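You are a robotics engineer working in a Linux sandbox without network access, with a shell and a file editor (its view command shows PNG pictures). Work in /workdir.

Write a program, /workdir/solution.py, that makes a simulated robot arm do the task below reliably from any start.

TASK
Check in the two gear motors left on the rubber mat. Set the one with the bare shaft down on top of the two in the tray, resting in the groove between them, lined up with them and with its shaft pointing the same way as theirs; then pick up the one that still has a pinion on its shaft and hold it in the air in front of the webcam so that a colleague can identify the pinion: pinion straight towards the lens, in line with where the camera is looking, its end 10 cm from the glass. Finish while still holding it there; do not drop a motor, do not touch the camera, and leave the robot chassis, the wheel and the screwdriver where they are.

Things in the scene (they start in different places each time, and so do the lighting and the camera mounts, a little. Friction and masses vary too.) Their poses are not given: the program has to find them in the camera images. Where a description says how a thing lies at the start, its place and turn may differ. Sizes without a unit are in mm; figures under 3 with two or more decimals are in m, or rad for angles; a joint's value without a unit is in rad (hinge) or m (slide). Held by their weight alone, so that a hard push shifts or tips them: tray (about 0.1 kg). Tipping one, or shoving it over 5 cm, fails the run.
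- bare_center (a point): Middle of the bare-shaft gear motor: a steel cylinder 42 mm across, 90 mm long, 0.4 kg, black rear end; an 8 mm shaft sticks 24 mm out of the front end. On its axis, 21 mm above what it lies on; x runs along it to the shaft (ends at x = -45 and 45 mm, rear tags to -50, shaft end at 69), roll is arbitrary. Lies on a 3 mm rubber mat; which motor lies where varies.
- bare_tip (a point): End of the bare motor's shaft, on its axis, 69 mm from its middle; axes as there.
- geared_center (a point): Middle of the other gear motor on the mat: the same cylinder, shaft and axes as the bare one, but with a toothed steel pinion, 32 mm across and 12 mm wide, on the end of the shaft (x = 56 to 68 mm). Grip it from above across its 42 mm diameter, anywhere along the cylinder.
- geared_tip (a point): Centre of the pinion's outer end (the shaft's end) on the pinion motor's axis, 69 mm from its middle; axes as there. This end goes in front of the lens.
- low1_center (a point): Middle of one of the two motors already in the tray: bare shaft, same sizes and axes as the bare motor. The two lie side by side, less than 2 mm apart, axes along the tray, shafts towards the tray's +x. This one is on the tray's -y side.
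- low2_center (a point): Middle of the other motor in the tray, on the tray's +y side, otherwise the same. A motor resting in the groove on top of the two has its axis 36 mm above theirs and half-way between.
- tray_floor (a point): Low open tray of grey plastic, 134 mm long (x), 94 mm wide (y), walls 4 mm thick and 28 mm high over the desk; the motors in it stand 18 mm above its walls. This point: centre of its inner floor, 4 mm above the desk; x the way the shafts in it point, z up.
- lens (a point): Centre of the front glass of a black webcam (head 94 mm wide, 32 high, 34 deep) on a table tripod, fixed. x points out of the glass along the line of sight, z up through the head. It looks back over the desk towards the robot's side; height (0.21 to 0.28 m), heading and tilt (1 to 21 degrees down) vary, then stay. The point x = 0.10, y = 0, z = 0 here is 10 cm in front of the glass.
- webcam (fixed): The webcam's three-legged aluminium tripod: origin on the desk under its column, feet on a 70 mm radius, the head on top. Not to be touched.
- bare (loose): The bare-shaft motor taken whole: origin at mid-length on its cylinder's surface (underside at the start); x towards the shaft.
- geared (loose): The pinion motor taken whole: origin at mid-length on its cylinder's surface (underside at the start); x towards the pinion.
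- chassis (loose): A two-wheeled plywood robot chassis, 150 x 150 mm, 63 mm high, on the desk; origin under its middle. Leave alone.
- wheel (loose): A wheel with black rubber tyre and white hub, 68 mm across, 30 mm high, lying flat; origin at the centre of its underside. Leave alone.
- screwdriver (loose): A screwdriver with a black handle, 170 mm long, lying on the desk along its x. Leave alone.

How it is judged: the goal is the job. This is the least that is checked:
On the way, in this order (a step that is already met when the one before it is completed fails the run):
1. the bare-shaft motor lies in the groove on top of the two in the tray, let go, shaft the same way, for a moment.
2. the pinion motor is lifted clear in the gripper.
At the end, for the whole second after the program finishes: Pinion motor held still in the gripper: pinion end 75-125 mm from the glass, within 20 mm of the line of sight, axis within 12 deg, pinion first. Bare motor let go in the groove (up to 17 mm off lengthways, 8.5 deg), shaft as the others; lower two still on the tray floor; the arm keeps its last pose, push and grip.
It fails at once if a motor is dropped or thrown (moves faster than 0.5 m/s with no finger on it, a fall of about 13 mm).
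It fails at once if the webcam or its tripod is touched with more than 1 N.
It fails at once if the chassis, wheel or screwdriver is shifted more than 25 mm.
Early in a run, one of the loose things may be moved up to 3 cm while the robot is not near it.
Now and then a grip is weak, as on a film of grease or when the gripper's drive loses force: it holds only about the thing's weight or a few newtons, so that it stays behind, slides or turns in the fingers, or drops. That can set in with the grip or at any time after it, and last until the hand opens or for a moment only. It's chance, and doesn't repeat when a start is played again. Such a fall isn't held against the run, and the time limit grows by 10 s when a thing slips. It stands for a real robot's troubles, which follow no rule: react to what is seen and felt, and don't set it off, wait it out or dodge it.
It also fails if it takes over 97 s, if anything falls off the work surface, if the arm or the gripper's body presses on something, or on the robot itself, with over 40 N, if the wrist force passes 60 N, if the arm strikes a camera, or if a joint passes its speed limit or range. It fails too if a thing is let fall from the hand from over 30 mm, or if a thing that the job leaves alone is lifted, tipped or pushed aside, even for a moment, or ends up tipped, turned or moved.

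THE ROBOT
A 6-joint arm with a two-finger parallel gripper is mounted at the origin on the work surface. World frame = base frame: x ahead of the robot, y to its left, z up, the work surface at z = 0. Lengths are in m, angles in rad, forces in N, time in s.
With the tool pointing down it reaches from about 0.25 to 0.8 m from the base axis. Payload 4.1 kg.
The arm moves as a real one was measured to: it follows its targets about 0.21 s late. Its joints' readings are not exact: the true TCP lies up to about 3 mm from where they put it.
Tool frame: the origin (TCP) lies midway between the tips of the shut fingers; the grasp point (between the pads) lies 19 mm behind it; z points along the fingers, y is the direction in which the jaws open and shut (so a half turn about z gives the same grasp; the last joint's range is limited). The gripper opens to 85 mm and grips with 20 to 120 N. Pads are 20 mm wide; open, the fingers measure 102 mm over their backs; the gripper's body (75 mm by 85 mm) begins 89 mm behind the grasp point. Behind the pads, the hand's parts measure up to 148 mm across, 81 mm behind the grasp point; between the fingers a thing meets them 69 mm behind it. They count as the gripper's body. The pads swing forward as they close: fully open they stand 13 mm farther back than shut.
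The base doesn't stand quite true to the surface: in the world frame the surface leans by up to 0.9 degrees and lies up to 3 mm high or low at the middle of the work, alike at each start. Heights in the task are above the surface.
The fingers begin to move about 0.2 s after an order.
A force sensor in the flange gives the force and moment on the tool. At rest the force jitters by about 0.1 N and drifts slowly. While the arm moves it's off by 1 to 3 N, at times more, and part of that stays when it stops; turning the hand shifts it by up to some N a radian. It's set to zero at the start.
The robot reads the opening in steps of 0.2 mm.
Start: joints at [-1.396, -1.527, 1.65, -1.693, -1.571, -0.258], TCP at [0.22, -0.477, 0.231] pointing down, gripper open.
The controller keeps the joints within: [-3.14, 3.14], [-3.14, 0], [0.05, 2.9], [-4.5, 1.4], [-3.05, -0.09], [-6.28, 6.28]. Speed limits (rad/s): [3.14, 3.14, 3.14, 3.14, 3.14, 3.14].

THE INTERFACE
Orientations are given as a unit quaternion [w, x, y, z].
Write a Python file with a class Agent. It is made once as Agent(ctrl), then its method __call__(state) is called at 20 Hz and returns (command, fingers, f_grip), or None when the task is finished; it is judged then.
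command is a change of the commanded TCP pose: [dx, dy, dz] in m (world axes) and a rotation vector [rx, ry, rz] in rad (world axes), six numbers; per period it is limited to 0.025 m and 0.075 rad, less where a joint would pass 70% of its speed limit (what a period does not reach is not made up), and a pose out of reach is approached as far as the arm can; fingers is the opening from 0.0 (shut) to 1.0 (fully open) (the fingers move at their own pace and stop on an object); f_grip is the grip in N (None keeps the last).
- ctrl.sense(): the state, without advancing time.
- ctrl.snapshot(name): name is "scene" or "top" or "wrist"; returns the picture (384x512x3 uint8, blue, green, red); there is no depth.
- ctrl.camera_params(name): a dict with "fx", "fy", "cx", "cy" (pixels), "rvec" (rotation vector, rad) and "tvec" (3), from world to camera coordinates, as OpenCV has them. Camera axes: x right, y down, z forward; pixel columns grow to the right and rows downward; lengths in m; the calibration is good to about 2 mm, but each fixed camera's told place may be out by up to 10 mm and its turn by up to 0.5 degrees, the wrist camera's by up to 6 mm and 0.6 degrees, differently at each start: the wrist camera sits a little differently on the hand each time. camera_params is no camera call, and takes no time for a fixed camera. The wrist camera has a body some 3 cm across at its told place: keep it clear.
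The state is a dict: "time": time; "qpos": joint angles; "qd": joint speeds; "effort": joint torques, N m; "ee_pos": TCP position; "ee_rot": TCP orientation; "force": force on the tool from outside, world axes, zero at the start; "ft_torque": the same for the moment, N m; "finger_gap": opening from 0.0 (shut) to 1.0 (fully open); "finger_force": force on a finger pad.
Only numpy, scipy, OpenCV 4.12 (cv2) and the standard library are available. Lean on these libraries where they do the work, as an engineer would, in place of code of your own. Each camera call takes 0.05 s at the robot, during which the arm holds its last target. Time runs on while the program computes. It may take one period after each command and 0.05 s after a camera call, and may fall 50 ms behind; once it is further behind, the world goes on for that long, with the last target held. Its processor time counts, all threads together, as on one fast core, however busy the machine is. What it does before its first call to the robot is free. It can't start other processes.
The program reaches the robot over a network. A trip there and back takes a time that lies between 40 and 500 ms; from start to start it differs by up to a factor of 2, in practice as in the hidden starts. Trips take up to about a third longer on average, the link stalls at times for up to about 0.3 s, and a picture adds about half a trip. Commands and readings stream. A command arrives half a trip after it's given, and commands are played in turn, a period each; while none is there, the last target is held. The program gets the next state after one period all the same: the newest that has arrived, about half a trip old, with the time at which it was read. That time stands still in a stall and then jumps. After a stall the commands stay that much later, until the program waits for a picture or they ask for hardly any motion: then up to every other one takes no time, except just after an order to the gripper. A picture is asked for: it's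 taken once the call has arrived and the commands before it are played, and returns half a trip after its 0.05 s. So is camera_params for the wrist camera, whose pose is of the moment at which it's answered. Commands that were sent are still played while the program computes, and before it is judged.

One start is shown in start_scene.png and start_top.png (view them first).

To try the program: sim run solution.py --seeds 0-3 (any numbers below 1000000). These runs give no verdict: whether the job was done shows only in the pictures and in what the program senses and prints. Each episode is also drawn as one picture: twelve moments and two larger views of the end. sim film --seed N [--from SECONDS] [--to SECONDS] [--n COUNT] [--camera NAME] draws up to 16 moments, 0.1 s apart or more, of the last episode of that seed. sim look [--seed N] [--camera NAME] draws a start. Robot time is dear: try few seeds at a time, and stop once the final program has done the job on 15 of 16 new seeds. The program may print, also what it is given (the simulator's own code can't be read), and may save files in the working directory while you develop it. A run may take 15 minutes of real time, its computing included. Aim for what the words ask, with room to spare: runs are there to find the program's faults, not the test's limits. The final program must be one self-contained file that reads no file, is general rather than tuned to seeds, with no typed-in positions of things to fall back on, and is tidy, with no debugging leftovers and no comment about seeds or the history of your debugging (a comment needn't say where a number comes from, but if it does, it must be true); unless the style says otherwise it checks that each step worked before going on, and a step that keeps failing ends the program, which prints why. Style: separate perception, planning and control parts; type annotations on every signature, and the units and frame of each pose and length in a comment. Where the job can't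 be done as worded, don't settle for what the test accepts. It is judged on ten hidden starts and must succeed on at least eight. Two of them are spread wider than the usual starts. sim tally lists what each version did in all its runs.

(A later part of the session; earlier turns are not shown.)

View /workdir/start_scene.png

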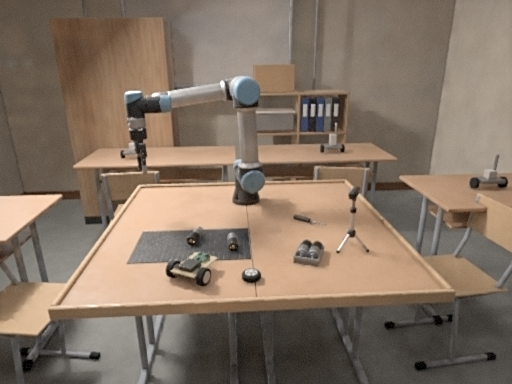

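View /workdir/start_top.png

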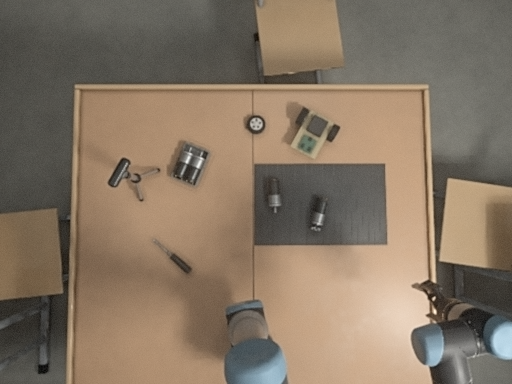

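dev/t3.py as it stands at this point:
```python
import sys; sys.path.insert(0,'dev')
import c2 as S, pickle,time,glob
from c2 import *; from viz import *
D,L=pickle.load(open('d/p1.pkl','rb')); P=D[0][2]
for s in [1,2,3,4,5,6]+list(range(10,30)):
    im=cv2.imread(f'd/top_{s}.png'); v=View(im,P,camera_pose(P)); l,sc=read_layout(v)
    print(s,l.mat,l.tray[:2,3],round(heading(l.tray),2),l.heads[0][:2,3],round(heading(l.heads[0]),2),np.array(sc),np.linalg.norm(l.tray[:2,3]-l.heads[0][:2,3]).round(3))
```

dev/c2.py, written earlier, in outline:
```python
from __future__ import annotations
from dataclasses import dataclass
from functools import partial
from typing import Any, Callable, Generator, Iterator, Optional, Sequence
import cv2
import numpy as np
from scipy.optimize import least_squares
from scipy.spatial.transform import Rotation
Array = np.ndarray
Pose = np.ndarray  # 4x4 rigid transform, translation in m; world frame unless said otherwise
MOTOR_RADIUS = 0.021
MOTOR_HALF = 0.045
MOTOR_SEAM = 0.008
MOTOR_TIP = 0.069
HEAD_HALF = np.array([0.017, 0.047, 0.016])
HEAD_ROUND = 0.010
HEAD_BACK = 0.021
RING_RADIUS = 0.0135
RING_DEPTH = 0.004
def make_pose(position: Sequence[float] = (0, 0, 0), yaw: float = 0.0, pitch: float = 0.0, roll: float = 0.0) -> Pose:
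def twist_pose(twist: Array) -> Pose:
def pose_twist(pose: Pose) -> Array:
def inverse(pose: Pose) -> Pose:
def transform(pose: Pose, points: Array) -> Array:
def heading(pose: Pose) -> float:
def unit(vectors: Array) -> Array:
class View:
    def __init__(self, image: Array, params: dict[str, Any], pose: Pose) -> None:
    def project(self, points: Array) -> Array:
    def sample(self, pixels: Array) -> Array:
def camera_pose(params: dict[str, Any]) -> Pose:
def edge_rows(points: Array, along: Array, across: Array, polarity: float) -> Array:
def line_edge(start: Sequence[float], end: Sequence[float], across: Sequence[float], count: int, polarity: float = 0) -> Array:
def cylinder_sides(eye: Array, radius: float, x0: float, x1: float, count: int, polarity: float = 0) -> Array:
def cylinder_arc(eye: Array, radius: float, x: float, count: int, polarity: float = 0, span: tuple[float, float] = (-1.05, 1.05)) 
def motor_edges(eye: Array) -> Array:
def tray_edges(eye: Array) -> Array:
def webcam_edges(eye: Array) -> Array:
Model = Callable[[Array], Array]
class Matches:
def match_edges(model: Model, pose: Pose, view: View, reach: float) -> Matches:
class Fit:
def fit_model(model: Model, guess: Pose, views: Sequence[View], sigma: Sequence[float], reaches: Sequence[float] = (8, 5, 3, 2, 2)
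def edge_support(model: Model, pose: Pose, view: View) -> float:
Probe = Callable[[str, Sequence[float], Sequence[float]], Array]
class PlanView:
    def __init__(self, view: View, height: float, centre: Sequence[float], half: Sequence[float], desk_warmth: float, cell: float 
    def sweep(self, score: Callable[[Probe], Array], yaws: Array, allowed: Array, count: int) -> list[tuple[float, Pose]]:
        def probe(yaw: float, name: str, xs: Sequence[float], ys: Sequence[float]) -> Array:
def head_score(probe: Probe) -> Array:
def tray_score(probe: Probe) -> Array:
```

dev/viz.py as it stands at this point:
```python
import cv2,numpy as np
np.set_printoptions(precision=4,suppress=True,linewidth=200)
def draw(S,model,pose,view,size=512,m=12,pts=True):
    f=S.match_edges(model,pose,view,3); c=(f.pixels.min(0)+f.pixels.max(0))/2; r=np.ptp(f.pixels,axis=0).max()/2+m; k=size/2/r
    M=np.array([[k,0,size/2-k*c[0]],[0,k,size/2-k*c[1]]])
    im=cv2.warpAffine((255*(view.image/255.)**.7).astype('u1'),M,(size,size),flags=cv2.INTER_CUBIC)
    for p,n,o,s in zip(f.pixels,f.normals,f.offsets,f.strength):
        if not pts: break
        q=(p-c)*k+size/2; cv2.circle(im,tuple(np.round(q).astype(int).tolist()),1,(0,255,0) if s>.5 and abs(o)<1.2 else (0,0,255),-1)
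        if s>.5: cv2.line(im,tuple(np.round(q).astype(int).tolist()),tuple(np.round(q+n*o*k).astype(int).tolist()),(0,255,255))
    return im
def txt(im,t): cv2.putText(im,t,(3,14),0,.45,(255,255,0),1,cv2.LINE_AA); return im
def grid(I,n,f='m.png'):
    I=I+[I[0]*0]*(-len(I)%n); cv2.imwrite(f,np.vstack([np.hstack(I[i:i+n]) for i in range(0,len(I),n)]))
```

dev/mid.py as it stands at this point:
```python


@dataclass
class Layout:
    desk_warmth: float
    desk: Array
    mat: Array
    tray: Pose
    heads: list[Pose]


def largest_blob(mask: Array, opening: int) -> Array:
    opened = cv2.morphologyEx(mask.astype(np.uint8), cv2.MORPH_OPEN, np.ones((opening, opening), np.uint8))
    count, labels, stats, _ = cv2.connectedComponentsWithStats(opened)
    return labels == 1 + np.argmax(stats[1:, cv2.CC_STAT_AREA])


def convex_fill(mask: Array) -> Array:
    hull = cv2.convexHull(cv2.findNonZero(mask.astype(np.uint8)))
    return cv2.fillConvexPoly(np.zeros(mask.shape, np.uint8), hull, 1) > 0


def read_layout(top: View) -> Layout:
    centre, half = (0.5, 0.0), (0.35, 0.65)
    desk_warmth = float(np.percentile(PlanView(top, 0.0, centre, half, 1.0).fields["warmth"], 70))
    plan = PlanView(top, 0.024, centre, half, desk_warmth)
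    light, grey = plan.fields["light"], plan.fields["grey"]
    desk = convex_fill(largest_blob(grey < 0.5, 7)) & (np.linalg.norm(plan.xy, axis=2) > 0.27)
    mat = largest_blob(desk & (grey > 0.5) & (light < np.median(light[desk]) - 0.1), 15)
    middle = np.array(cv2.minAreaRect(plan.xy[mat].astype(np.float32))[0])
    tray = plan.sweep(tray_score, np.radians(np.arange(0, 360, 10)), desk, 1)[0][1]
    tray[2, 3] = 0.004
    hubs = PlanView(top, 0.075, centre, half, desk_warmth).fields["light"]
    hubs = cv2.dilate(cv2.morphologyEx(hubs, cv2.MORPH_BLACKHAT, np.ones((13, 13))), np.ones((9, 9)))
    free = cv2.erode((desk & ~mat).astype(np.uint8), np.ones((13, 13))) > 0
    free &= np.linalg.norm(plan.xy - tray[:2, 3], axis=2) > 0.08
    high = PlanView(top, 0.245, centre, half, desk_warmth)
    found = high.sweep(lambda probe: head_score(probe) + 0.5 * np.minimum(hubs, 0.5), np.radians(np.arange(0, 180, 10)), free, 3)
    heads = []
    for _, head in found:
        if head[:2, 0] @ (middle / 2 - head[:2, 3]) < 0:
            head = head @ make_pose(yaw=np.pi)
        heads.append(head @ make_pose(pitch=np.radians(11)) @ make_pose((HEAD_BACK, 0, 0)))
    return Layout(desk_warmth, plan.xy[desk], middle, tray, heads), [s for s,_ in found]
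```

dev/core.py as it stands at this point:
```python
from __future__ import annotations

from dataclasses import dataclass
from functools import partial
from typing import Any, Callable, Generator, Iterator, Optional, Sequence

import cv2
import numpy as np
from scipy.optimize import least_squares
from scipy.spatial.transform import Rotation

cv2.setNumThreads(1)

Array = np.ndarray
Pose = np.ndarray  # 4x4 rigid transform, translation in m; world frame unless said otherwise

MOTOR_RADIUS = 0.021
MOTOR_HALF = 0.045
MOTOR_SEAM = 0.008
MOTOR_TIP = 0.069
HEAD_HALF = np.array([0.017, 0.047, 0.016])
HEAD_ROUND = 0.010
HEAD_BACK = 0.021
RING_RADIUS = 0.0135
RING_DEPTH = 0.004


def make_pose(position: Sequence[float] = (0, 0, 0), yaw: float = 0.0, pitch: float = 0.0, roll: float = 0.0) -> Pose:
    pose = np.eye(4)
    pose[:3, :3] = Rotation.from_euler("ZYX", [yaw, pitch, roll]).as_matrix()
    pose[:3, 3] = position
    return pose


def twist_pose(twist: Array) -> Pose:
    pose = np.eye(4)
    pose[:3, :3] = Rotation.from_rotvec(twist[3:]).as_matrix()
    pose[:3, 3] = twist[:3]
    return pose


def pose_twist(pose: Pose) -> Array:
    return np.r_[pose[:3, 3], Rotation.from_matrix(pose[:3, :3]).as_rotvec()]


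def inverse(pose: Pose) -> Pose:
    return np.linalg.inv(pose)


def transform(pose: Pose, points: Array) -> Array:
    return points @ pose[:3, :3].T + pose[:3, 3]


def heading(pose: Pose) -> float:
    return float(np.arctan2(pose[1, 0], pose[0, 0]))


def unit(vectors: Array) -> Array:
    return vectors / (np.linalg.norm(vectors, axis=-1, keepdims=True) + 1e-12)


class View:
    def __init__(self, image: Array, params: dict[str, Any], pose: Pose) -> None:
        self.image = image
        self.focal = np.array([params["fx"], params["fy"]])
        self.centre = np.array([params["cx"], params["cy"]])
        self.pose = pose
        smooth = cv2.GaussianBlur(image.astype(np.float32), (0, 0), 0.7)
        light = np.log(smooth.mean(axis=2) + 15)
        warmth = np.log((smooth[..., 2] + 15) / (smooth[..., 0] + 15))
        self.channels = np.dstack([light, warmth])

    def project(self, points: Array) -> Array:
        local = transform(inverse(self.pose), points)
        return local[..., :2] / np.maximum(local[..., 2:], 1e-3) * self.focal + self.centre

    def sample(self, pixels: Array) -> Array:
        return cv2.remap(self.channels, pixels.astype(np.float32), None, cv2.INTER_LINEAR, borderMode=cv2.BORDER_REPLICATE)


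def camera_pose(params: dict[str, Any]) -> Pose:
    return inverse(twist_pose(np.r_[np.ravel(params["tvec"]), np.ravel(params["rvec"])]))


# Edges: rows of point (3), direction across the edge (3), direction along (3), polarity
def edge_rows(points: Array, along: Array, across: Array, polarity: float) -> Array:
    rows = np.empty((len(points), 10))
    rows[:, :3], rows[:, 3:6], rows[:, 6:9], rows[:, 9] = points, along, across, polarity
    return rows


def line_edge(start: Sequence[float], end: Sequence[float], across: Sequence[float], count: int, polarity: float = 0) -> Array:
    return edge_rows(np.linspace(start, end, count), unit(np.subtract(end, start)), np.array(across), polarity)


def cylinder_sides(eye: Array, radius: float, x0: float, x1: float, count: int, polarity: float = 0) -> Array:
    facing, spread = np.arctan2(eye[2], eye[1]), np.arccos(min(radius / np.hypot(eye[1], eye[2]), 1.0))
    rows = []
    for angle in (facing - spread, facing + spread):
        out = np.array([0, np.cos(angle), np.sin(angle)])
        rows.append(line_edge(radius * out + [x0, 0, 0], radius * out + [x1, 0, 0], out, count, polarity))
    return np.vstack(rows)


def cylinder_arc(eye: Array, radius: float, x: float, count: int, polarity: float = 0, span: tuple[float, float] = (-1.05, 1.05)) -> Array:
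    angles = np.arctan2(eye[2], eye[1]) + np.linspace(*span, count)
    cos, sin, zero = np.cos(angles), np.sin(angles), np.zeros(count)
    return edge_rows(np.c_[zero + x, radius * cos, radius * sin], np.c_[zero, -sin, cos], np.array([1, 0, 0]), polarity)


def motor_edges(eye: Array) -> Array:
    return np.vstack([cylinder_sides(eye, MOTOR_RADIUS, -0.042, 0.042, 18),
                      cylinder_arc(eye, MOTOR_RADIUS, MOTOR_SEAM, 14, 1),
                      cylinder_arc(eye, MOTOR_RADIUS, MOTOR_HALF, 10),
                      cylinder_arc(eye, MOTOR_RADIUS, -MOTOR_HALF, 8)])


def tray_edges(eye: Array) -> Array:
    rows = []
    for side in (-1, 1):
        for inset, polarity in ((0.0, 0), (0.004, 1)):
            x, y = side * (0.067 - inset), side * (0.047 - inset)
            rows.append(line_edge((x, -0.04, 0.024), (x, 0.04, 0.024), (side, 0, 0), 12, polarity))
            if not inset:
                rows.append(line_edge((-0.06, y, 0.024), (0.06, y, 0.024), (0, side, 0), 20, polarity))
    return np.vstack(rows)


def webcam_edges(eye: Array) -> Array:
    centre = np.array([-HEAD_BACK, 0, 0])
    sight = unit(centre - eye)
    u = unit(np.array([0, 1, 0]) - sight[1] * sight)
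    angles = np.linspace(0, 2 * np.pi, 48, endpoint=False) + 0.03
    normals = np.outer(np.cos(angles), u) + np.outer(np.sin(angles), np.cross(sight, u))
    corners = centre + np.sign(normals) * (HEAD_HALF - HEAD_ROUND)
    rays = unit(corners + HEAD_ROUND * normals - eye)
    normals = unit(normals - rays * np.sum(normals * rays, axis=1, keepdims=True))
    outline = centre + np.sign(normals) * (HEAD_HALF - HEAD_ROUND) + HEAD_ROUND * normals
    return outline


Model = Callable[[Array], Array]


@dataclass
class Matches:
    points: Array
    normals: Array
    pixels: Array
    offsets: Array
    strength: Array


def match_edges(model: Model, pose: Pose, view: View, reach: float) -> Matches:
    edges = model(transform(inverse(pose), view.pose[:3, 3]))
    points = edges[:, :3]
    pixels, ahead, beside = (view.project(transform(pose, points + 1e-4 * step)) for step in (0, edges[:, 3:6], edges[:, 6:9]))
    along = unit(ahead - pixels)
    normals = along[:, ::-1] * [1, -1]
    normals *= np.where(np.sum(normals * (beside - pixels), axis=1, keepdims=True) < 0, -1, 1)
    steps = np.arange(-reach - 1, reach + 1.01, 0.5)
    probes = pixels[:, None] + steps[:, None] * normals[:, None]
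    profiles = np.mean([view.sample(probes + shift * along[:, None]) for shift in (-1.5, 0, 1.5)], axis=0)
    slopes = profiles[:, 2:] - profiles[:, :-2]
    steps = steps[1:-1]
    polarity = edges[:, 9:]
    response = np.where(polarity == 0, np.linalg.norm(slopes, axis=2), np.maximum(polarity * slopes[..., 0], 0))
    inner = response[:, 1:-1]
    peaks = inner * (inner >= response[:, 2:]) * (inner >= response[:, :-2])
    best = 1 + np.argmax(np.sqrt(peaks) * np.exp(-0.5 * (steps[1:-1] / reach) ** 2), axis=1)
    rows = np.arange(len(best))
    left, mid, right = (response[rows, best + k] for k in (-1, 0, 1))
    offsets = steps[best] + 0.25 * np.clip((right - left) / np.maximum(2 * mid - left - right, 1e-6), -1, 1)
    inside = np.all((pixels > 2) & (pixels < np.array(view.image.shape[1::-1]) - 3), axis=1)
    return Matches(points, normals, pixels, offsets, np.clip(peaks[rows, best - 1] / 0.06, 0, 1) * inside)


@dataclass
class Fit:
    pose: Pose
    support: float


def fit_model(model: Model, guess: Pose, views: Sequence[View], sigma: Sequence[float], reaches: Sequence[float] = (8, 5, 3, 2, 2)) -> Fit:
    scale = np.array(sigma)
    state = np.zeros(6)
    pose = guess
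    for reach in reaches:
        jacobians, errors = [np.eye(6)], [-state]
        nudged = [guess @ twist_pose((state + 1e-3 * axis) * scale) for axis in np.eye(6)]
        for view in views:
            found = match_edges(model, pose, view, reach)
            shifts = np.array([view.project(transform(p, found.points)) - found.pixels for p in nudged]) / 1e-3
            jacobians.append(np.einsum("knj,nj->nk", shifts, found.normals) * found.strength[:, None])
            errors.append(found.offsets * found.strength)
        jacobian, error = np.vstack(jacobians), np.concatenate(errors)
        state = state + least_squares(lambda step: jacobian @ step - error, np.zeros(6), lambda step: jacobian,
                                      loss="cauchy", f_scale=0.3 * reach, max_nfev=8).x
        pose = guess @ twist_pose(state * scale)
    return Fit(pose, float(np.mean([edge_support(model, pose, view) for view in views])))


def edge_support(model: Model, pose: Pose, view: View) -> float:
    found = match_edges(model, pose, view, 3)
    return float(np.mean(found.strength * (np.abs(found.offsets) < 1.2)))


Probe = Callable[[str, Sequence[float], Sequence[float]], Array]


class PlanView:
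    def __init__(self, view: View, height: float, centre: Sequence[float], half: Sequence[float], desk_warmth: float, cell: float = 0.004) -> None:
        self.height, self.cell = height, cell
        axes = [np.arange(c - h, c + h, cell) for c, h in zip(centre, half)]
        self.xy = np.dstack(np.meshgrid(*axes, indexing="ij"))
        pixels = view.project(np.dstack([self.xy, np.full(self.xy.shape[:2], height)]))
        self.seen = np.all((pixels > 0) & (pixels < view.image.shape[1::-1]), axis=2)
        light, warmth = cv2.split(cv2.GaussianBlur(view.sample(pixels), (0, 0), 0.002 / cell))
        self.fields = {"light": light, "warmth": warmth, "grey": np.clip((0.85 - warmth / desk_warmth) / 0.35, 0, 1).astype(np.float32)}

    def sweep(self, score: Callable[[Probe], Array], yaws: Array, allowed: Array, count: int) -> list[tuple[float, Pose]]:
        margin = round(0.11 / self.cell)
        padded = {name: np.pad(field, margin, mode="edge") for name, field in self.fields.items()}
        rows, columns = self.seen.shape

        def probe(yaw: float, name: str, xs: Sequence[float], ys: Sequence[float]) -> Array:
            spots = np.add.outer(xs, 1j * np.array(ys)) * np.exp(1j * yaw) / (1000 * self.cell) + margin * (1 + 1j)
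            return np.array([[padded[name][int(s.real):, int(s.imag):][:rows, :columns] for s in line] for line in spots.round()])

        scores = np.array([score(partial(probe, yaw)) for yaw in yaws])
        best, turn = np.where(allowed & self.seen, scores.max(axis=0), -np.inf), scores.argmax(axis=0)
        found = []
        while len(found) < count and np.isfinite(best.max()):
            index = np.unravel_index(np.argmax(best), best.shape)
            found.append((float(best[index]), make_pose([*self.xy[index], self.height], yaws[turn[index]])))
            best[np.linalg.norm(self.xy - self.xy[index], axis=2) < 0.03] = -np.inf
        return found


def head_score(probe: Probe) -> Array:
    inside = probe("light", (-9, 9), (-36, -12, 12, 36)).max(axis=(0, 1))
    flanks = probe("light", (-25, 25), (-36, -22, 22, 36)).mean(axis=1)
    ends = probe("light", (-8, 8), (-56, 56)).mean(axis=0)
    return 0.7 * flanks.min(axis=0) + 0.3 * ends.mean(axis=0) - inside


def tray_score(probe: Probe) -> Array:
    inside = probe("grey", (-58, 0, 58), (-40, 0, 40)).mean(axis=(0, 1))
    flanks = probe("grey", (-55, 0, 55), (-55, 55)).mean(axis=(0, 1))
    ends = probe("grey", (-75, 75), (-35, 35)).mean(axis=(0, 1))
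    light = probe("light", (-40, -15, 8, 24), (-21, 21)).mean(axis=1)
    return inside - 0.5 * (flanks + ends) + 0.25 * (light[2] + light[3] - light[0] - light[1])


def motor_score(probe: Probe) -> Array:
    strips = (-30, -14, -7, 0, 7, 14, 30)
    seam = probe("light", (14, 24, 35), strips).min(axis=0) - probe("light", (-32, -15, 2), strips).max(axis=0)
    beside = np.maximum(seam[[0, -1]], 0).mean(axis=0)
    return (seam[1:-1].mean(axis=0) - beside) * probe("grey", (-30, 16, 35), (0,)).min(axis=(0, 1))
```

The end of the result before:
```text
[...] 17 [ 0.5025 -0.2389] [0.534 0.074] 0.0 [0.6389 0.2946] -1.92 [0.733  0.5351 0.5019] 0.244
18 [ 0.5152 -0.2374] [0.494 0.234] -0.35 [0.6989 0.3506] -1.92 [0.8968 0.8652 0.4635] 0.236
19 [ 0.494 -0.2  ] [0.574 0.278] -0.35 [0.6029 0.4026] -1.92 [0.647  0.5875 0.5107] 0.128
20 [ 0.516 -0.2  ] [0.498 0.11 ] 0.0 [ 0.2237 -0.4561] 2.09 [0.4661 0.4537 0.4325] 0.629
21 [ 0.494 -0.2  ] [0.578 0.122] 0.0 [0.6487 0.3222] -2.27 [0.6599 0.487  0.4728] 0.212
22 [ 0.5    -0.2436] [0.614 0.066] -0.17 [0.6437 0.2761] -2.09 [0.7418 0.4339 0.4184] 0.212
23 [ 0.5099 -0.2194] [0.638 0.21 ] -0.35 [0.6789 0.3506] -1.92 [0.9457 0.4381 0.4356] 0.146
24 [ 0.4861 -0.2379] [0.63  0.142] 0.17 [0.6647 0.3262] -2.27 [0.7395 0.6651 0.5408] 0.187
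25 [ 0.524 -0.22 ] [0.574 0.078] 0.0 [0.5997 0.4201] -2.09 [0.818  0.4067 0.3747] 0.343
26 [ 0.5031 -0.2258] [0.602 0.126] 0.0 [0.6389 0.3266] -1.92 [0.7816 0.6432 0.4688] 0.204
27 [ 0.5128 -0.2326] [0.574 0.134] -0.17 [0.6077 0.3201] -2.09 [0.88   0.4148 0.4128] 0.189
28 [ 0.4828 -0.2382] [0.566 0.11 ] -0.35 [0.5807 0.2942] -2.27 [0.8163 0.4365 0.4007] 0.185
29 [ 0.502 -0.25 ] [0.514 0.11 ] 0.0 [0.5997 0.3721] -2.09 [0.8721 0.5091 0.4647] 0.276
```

```bash
cd /workdir; python3 - <<'E'
s=open('dev/mid.py').read()
s=s.replace("def read_layout(top: View)","def read_layout(top: View, hand: Array=np.array([.22,-.477]))")
s=s.replace("    found = high.sweep","""    outline = cv2.convexHull(top.project(np.c_[plan.xy[desk], np.full(desk.sum(), plan.height)]).astype(np.int32))
    backdrop = cv2.dilate(cv2.fillConvexPoly(np.zeros(top.image.shape[:2], np.uint8), outline, 1), np.ones((7, 7)))
    free &= (cv2.remap(backdrop, high.pixels.astype(np.float32), None, cv2.INTER_NEAREST) > 0) & (np.linalg.norm(plan.xy - hand[:2], axis=2) > 0.15)
    found = high.sweep""")
open('dev/mid.py','w').write(s)
s=open('dev/core.py').read()
s=s.replace("        pixels = view.project(np.dstack","        self.pixels = pixels = view.project(np.dstack")
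open('dev/core.py','w').write(s)
E
cat dev/core.py dev/mid.py > dev/c2.py; python3 dev/t3.py; cat dev/c2.py dev/col.py > dev/p2.py
```

```text
1 [ 0.496 -0.218] [0.61 0.21] 0.35 [0.6469 0.3386] -1.92 [0.8607 0.4364 0.4271] 0.134
2 [ 0.4926 -0.2059] [0.61  0.146] -0.35 [0.6397 0.3401] -2.09 [0.7837 0.498  0.447 ] 0.196
3 [ 0.5122 -0.2445] [0.586 0.05 ] 0.0 [0.6469 0.3866] -1.92 [0.8206 0.5187 0.4325] 0.342
4 [ 0.4817 -0.2341] [0.658 0.098] -0.35 [0.6997 0.3121] -2.09 [0.7761 0.4561 0.4216] 0.218
5 [ 0.5074 -0.2144] [0.542 0.122] 0.0 [0.6517 0.3761] -2.09 [0.8954 0.379  0.3716] 0.277
6 [ 0.492 -0.214] [0.598 0.178] 0.0 [0.6389 0.2946] -1.92 [0.764  0.4226 0.3687] 0.124
10 [ 0.5172 -0.2064] [0.69  0.194] 0.0 [0.7197 0.3441] -2.09 [0.8492 0.4526 0.3654] 0.153
11 [ 0.492 -0.236] [0.402 0.202] -0.35 [0.6357 0.3001] -2.09 [0.6037 0.4718 0.4308] 0.253
12 [ 0.496 -0.172] [0.606 0.126] -0.35 [0.7062 0.3807] -2.44 [0.8479 0.4655 0.4434] 0.274
13 [ 0.506 -0.222] [0.57 0.13] 0.0 [0.6397 0.4441] -2.09 [0.5506 0.5022 0.4766] 0.322
14 [ 0.5169 -0.2136] [0.682 0.126] 0.0 [0.7277 0.3401] -2.09 [0.9238 0.4328 0.3939] 0.219
15 [ 0.5024 -0.237 ] [0.59  0.218] -0.35 [0.6397 0.3521] -2.09 [0.7039 0.3398 0.3104] 0.143
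16 [ 0.488 -0.24 ] [0.558 0.138] -0.17 [0.5687 0.3062] -2.27 [0.698  0.4185 0.3943] 0.169
17 [ 0.5025 -0.2389] [0.534 0.074] 0.0 [0.6389 0.2946] -1.92 [0.733  0.5351 0.5019] 0.244
18 [ 0.5152 -0.2374] [0.494 0.234] -0.35 [0.6989 0.3506] -1.92 [0.8968 0.4635 0.4031] 0.236
19 [ 0.494 -0.2  ] [0.574 0.278] -0.35 [0.6029 0.4026] -1.92 [0.647  0.5364 0.4323] 0.128
20 [ 0.516 -0.2  ] [0.498 0.11 ] 0.0 [0.5349 0.5186] -1.92 [0.4537 0.4325 0.3489] 0.41
21 [ 0.494 -0.2  ] [0.578 0.122] 0.0 [0.6487 0.3222] -2.27 [0.6599 0.487  0.4032] 0.212
22 [ 0.5    -0.2436] [0.614 0.066] -0.17 [0.6437 0.2761] -2.09 [0.7418 0.4339 0.4091] 0.212
23 [ 0.5099 -0.2194] [0.638 0.21 ] -0.35 [0.6789 0.3506] -1.92 [0.9457 0.4175 0.3761] 0.146
24 [ 0.4861 -0.2379] [0.63  0.142] 0.17 [0.6647 0.3262] -2.27 [0.7395 0.6651 0.5408] 0.187
25 [ 0.524 -0.22 ] [0.574 0.078] 0.0 [0.5997 0.4201] -2.09 [0.818  0.365  0.3511] 0.343
26 [ 0.5031 -0.2258] [0.602 0.126] 0.0 [0.6389 0.3266] -1.92 [0.7816 0.4345 0.4104] 0.204
27 [ 0.5128 -0.2326] [0.574 0.134] -0.17 [0.6077 0.3201] -2.09 [0.88   0.4148 0.4128] 0.189
28 [ 0.4828 -0.2382] [0.566 0.11 ] -0.35 [0.5807 0.2942] -2.27 [0.8163 0.388  0.3829] 0.185
29 [ 0.502 -0.25 ] [0.514 0.11 ] 0.0 [0.5997 0.3721] -2.09 [0.8721 0.4647 0.3955] 0.276
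```

```bash
cd /workdir; for s in 19 20 11 15; do sim run dev/p2.py --seeds $s; done; python3 -c "
import cv2,numpy as np,pickle
R=[]
for n in range(4):
    D=pickle.load(open(f'd/c{n}.pkl','rb'))[0]
    R+=[cv2.resize(d[1],None,fx=.62,fy=.62,interpolation=cv2.INTER_AREA) for d in D]+[np.zeros((238,317,3),'u1')]
cv2.imwrite('m.png',np.vstack([np.hstack(R[i:i+6]) for i in range(0,48,6)]))"
```

View /workdir/m.png

```text
seed 19: ran (24.48 s, 0.35 s of it while the program computed)
  peaks (forces smoothed over 0.04 s; joint_speed as a share of its limit): {'wrist_N': 1.25, 'joint_speed': 0.65}
  printed:
    start 1.4 [ 0.  0. -0.] [-1.4  -1.53  1.65 -1.69 -1.57 -0.26]
    survey 3.8 [-0. -0.  0.] [-0.72 -1.54  1.51 -1.54 -1.57 -0.72]
    motor 6.0 [0. 0. 0.] [-0.88 -1.32  1.76 -2.01 -1.57 -0.  ]
    motor 8.1 [ 0. -0. -0.] [-0.52 -1.4   1.86 -2.03 -1.57 -0.52]
    tray 10.9 [ 0.     -0.0001 -0.    ] [ 0.19 -1.21  1.57 -1.94 -1.57  0.54]
    cam 14.1 [ 0. -0. -0.] [ 0.24 -1.21  1.01 -1.43 -1.49 -0.98]
    cam 15.8 [0. 0. 0.] [ 0.   -1.44  1.68 -2.02 -1.06 -1.16]
    cam 17.3 [ 0. -0. -0.] [-0.13 -1.4   1.97 -2.41 -0.7  -1.22]
    cam 18.7 [ 0. -0. -0.] [-0.18 -1.26  2.1  -2.77 -0.45 -1.18]
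    cam 20.6 [-0.0009  0.0005 -0.0014] [-0.1  -1.13  1.36 -1.57 -0.79 -1.9 ]
    cam 23.0 [-0.0009  0.0005 -0.0014] [ 0.16 -1.61  2.22 -2.94 -1.25 -0.32]
seed 19 drawn, picture: /workdir/pics/film_3_19.png
1 run
seed 20: ran (28.88 s, 1.74 s of it while the program computed)
  peaks (forces smoothed over 0.04 s; joint_speed as a share of its limit): {'wrist_N': 1.26, 'joint_speed': 0.58}
  printed:
    start 2.7 [ 0.  0. -0.] [-1.4  -1.53  1.65 -1.69 -1.57 -0.26]
    survey 5.1 [-0. -0.  0.] [-0.78 -1.53  1.51 -1.54 -1.57 -0.78]
    motor 8.2 [ 0. -0.  0.] [-0.48 -1.67  2.14 -2.04 -1.57  1.27]
    motor 10.7 [-0.  0. -0.] [-0.85 -1.33  1.77 -2.01 -1.57  2.12]
    tray 15.8 [ 0.     -0.0001  0.    ] [-0.18 -1.54  1.99 -2.02 -1.57 -0.18]
    cam 18.9 [-0.      0.0001 -0.    ] [-0.59 -1.13  0.9  -1.39 -1.48 -1.11]
    cam 20.5 [0. 0. 0.] [-0.82 -1.34  1.55 -1.91 -1.04 -1.3 ]
    cam 22.0 [ 0.     -0.      0.0001] [-0.94 -1.31  1.82 -2.21 -0.68 -1.4 ]
    cam 23.4 [-0. -0.  0.] [-0.99 -1.2   1.94 -2.43 -0.42 -1.43]
    cam 25.1 [ 0.  0. -0.] [-0.88 -0.98  1.11 -1.37 -0.83 -2.03]
    cam 27.5 [ 0.  0. -0.] [-0.74 -1.57  2.15 -2.83 -1.11 -0.5 ]
seed 20 drawn, picture: /workdir/pics/film_4_20.png
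1 run
seed 11: ran (28.48 s, 0.24 s of it while the program computed)
  peaks (forces smoothed over 0.04 s; joint_speed as a share of its limit): {'wrist_N': 1.25, 'joint_speed': 0.65}
  printed:
    start 1.4 [-0.  0. -0.] [-1.4  -1.53  1.65 -1.69 -1.57 -0.26]
    survey 3.8 [-0. -0. -0.] [-0.77 -1.56  1.54 -1.54 -1.57 -0.77]
    motor 6.6 [-0.  0. -0.] [-0.69 -1.13  1.49 -1.93 -1.57  0.7 ]
    motor 9.3 [-0.  0. -0.] [-0.58 -1.27  1.7  -1.99 -1.57  2.22]
    tray 14.8 [ 0. -0. -0.] [ 0.13 -1.66  2.11 -2.01 -1.57  0.48]
    cam 18.1 [-0.0001 -0.     -0.    ] [ 0.11 -1.29  1.12 -1.47 -1.49 -0.94]
    cam 19.8 [0. 0. 0.] [-0.13 -1.52  1.77 -2.05 -1.07 -1.12]
    cam 21.3 [-0.  0. -0.] [-0.27 -1.48  2.07 -2.47 -0.71 -1.18]
    cam 22.8 [ 0. -0.  0.] [-0.33 -1.32  2.21 -2.86 -0.46 -1.13]
    cam 24.6 [-0.0012  0.0009 -0.0019] [-0.25 -1.22  1.51 -1.65 -0.78 -1.86]
    cam 27.0 [-0.0012  0.0009 -0.0019] [ 0.06 -1.68  2.28 -2.96 -1.31 -0.26]
seed 11 drawn, picture: /workdir/pics/film_5_11.png
1 run
seed 15: ran (31.37 s, 0.39 s of it while the program computed)
  peaks (forces smoothed over 0.04 s; joint_speed as a share of its limit): {'wrist_N': 1.25, 'joint_speed': 0.63}
  printed:
    start 1.6 [ 0.  0. -0.] [-1.4  -1.53  1.65 -1.69 -1.57 -0.26]
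    survey 4.1 [-0. -0.  0.] [-0.76 -1.54  1.52 -1.54 -1.57 -0.76]
    motor 6.7 [0. 0. 0.] [-0.85 -1.3   1.73 -2.   -1.57  0.37]
    motor 12.2 [ 0. -0. -0.] [-0.61 -1.43  1.89 -2.03 -1.57 -3.23]
    tray 17.6 [-0. -0. -0.] [ 0.13 -1.24  1.63 -1.95 -1.57  0.48]
    cam 20.8 [-0. -0. -0.] [ 0.2  -1.21  1.02 -1.43 -1.49 -1.02]
    cam 22.5 [0. 0. 0.] [-0.04 -1.43  1.67 -1.99 -1.05 -1.22]
    cam 24.1 [0. 0. 0.] [-0.17 -1.4   1.95 -2.35 -0.69 -1.29]
    cam 25.6 [ 0. -0. -0.] [-0.23 -1.27  2.08 -2.65 -0.44 -1.28]
    cam 27.5 [-0.0003  0.0002 -0.0005] [-0.13 -1.11  1.31 -1.51 -0.8  -1.96]
    cam 29.9 [-0.0003  0.0002 -0.0005] [ 0.09 -1.63  2.22 -2.89 -1.2  -0.39]
seed 15 drawn, picture: /workdir/pics/film_6_15.png
1 run
```

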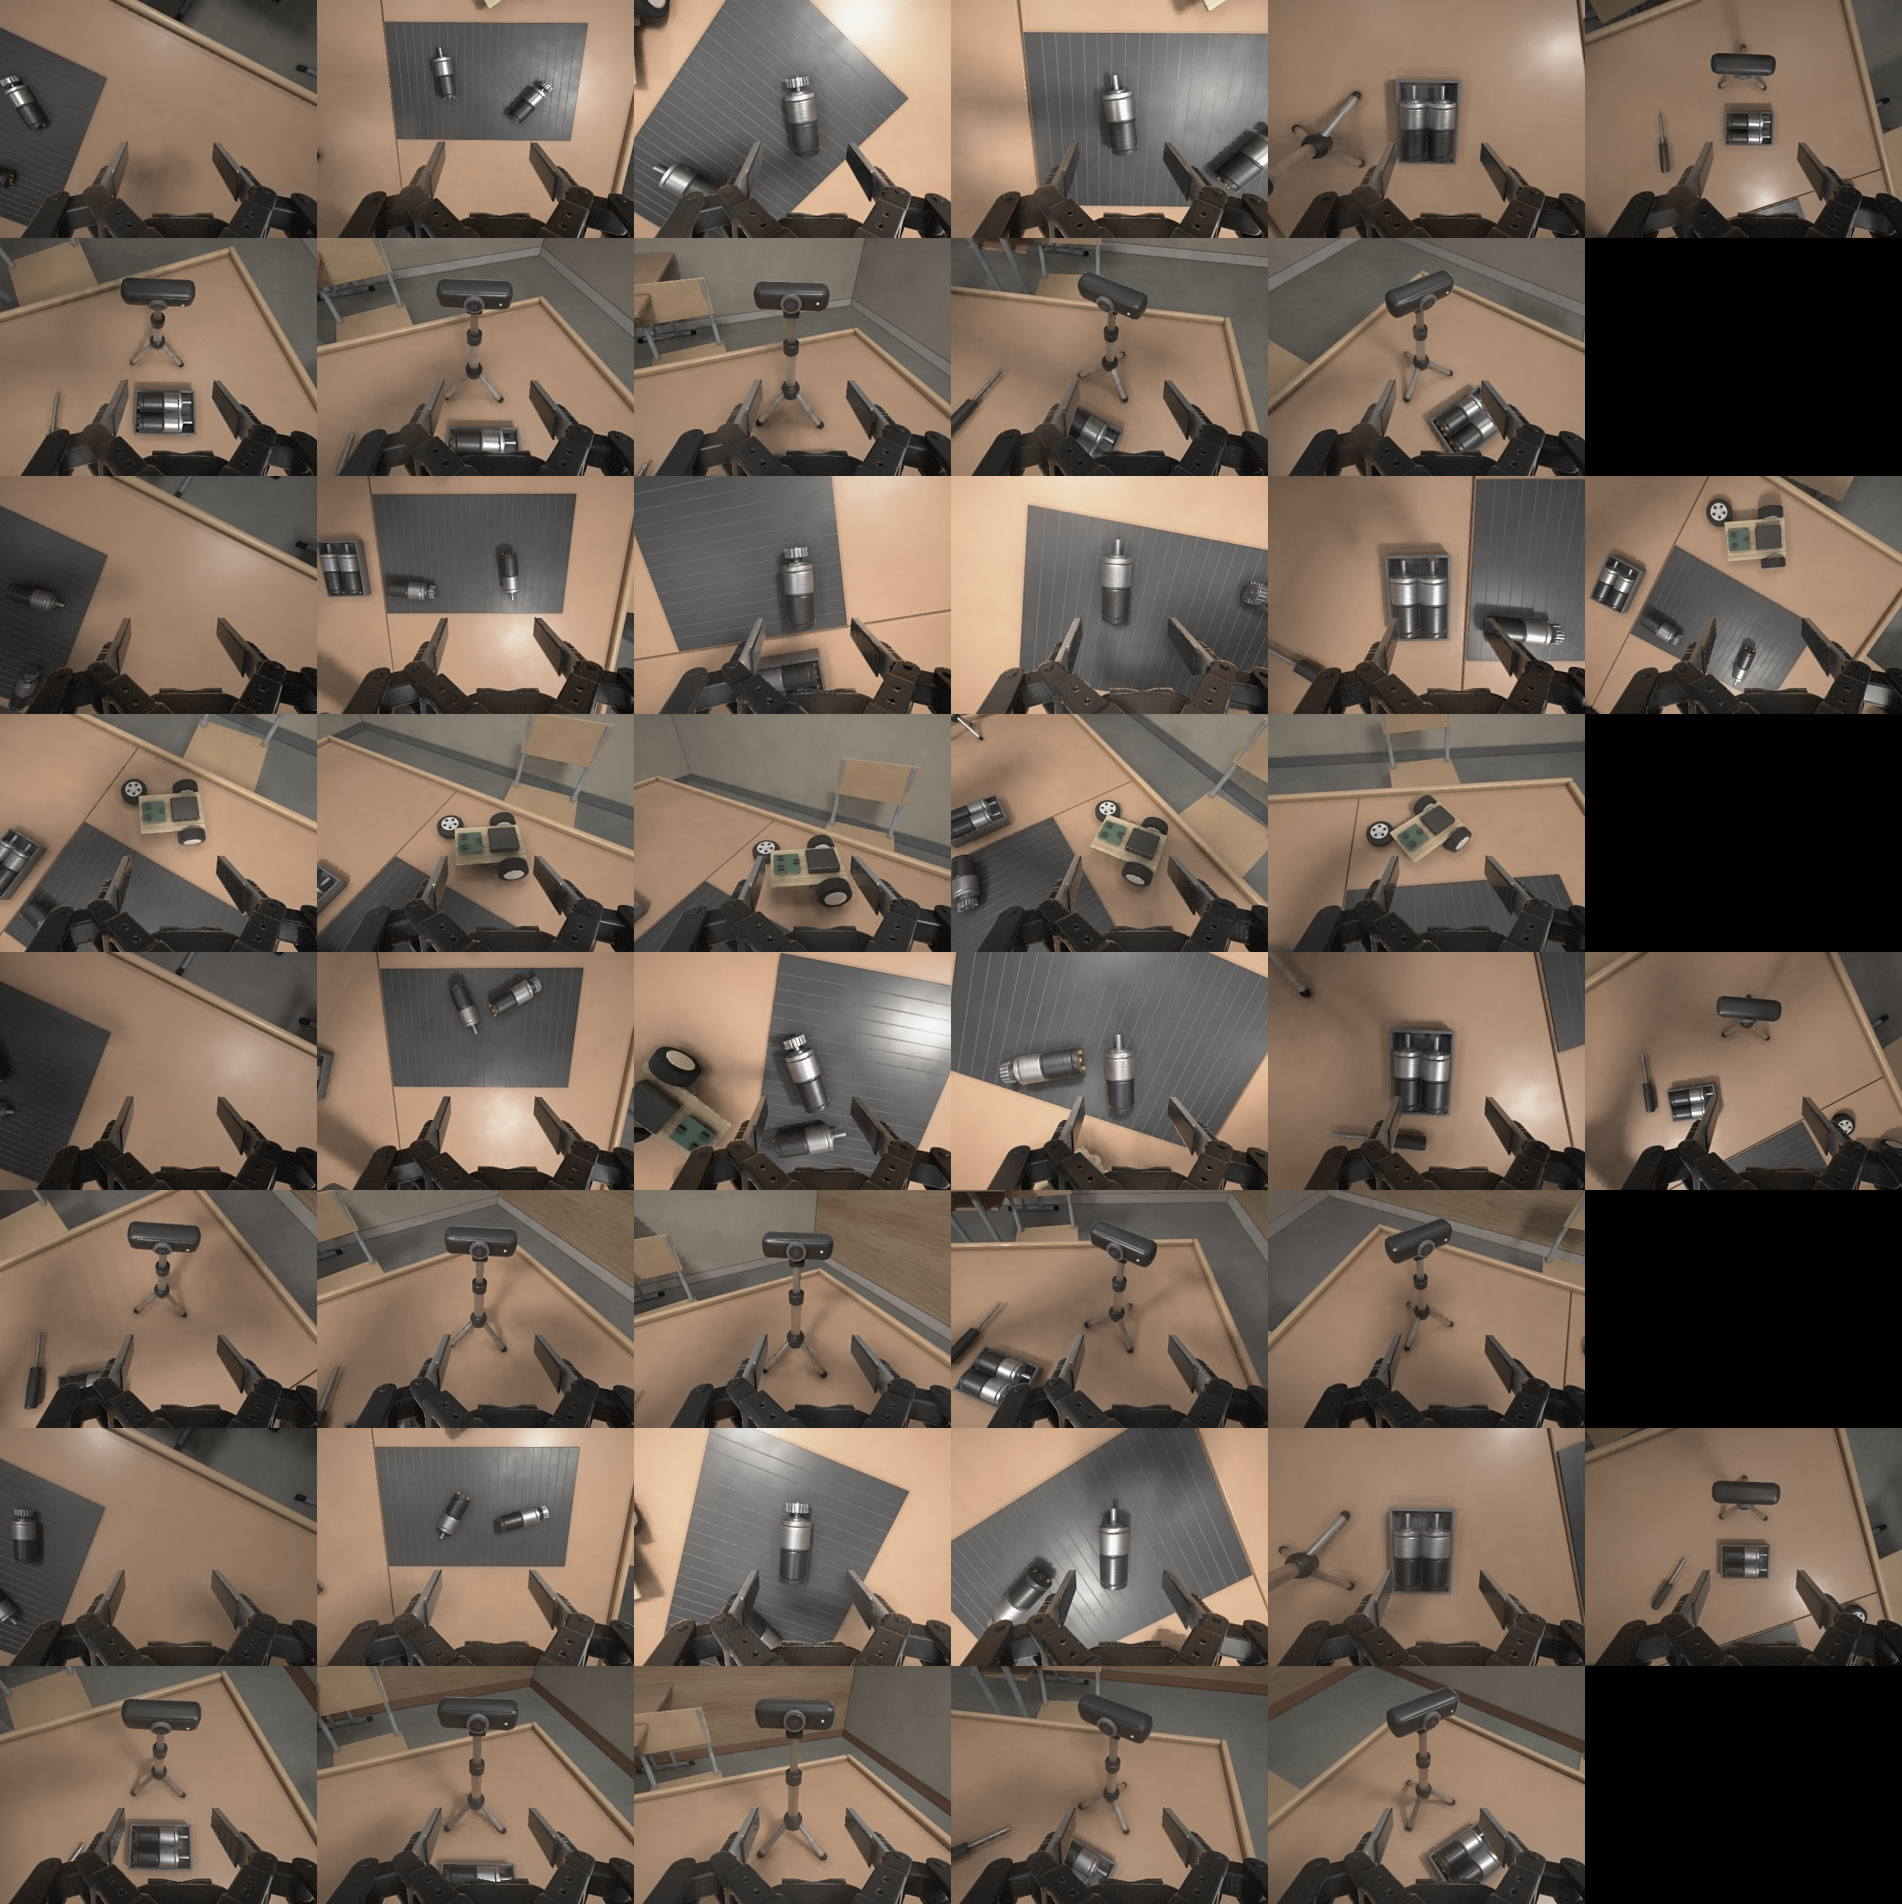

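```bash
cd /workdir; cat >> dev/core.py <<'E'


def twist_grid(*spans: tuple[float, float]) -> Array:
    axes = [np.linspace(-half, half, 2 * round(half / step) + 1) for half, step in spans]
    return np.stack(np.meshgrid(*axes, indexing="ij"), axis=-1).reshape(-1, len(spans))


def image_edges(model: Model, pose: Pose, view: View) -> tuple[Array, Array, Array]:
    edges = model(transform(inverse(pose), view.pose[:3, 3]))
    pixels, ahead, beside = (view.project(transform(pose, edges[:, :3] + 1e-4 * step)) for step in (0, edges[:, 3:6], edges[:, 6:9]))
    normals = unit(ahead - pixels)[:, ::-1] * [1, -1]
    normals *= np.where(np.sum(normals * (beside - pixels), axis=1, keepdims=True) < 0, -1, 1)
    return edges, pixels, normals


def search_model(model: Model, guesses: Sequence[Pose], view: View, reach: int) -> tuple[float, Pose]:
    """Slide each guess over the picture by up to reach pixels; the best match of all."""
    shifts = twist_grid((reach, 1), (reach, 1))
    best = (-np.inf, guesses[0])
    for guess in guesses:
        edges, pixels, normals = image_edges(model, guess, view)
        slopes = cv2.remap(view.slopes, (pixels + shifts[:, None]).astype(np.float32), None, cv2.INTER_NEAREST)
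        nx, ny = normals.T.astype(np.float32)
        across = slopes[..., 0] * nx + slopes[..., 1] * ny
        along = slopes[..., 0] * ny - slopes[..., 1] * nx
        scores = (np.where(edges[:, 9] == 0, np.abs(across), across * edges[:, 9]) - np.abs(along)).mean(axis=1)
        if scores.max() > best[0]:
            depth = transform(inverse(view.pose), transform(guess, edges[:, :3]))[:, 2].mean()
            moved = make_pose(view.pose[:3, :2] @ (shifts[np.argmax(scores)] / view.focal * depth)) @ guess
            best = (float(scores.max()), moved)
    return best
E
python3 - <<'E'
s=open('dev/core.py').read()
s=s.replace("        self.channels = np.dstack([light, warmth])\n","""        self.channels = np.dstack([light, warmth])
        slopes = np.dstack([cv2.Sobel(light, -1, 1, 0), cv2.Sobel(light, -1, 0, 1)]) / 8
        self.slopes = slopes / (np.linalg.norm(slopes, axis=2, keepdims=True) + 0.04)
""")
open('dev/core.py','w').write(s)
E
cat dev/core.py dev/mid.py > dev/c2.py
cat > dev/data.py <<'E'
import sys; sys.path.insert(0,'dev')
import pickle,time
import c2 as S
from c2 import *; from viz import *
SETS=[]
for n in range(4):
    D,P,M,top,PT,mo,t,h,dw=pickle.load(open(f'd/c{n}.pkl','rb')); SETS.append(dict(D=D,P=P,M=M,mo=mo,t=t,h=h,dw=dw,top=top,PT=PT))
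E
cat > dev/t4.py <<'E'
from data import *
def pads(g):
  def m(eye):
    r=[]
    for s in(-1,1):
        y=s*.0425; w=g[0]; yo=s*g[1]; zt=-.013
        r+=[line_edge((-w,y,-.016),(-w,y,-.047),(-1,0,0),12,1),line_edge((w,yo,-.016),(w,yo,-.045),(0,s,0),10,1),line_edge((-.008,y,zt),(.008,y,zt),(0,0,1),8,1),line_edge((w,s*.0435,zt),(w,s*.0475,zt),(0,0,1),4,1)]
    r+=[line_edge((g[2],s*.004,-.088),(g[2],s*.013,-.088),(-1,0,0),5,0) for s in()]
    return np.vstack(r)
  return m
I=[]
for s in SETS:
    print(pose_twist(s['M']))
    for k in (0,1,5):
        v=View(s['D'][k][1],s['P'],s['M']); m=pads([.011,.049,0])
        sc,p=search_model(m,[make_pose((0,0,z)) for z in(-.006,-.003,0,.003,.006)],v,15)
        f=fit_model(m,p,[v],[.005,.005,.005,.005,.005,.005],(3,2,2)); T=inverse(make_pose((0,0,.025)))
        print(k,round(sc,2),(f.pose@T)[:3,3]-T[:3,3],pose_twist(f.pose)[3:],round(f.support,2))
        if k==0: I.append(draw(S,m,f.pose,v,1400)[420:980])
grid(I,1)
E
python3 dev/t4.py
```

View /workdir/m.png

```text
[ 0.0806 -0.0158 -0.1891 -0.2125 -0.2121  1.5593]
0 0.49 [-0.0015 -0.0039 -0.0035] [-0.0193 -0.0006  0.0014] 0.76
1 0.62 [-0.0017 -0.0039 -0.0033] [-0.018  -0.0004  0.002 ] 0.79
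5 0.58 [-0.0016 -0.0039 -0.0033] [-0.0183 -0.0005  0.0017] 0.75
[ 0.0806 -0.0158 -0.1891 -0.2125 -0.2121  1.5594]
0 0.61 [-0.0004 -0.0003 -0.0061] [-0.0003 -0.0006 -0.0015] 0.76
1 0.66 [-0.0005 -0.0003 -0.0059] [ 0.0003 -0.0006 -0.0023] 0.65
5 0.4 [-0.0046  0.0037  0.0044] [ 0.0179 -0.0003 -0.0003] 0.55
[ 0.0806 -0.0157 -0.1891 -0.2125 -0.2122  1.5593]
0 0.63 [-0.005   0.0013 -0.0019] [-0.018  -0.0003  0.0002] 0.79
1 0.7 [-0.0051  0.0013 -0.0017] [-0.0178 -0.0004  0.0003] 0.82
5 0.28 [-0.0096  0.0053  0.0082] [ 0.0007 -0.0002 -0.0023] 0.58
[ 0.0806 -0.0158 -0.1891 -0.2125 -0.2121  1.5593]
0 0.39 [ 0.0036 -0.0057 -0.0069] [ 0.0046 -0.0004 -0.002 ] 0.6
1 0.46 [ 0.0002 -0.006  -0.0074] [-0.0007 -0.0006  0.0003] 0.65
5 0.5 [-0.     -0.0059 -0.0072] [ 0.0003 -0.0009 -0.0017] 0.65
```

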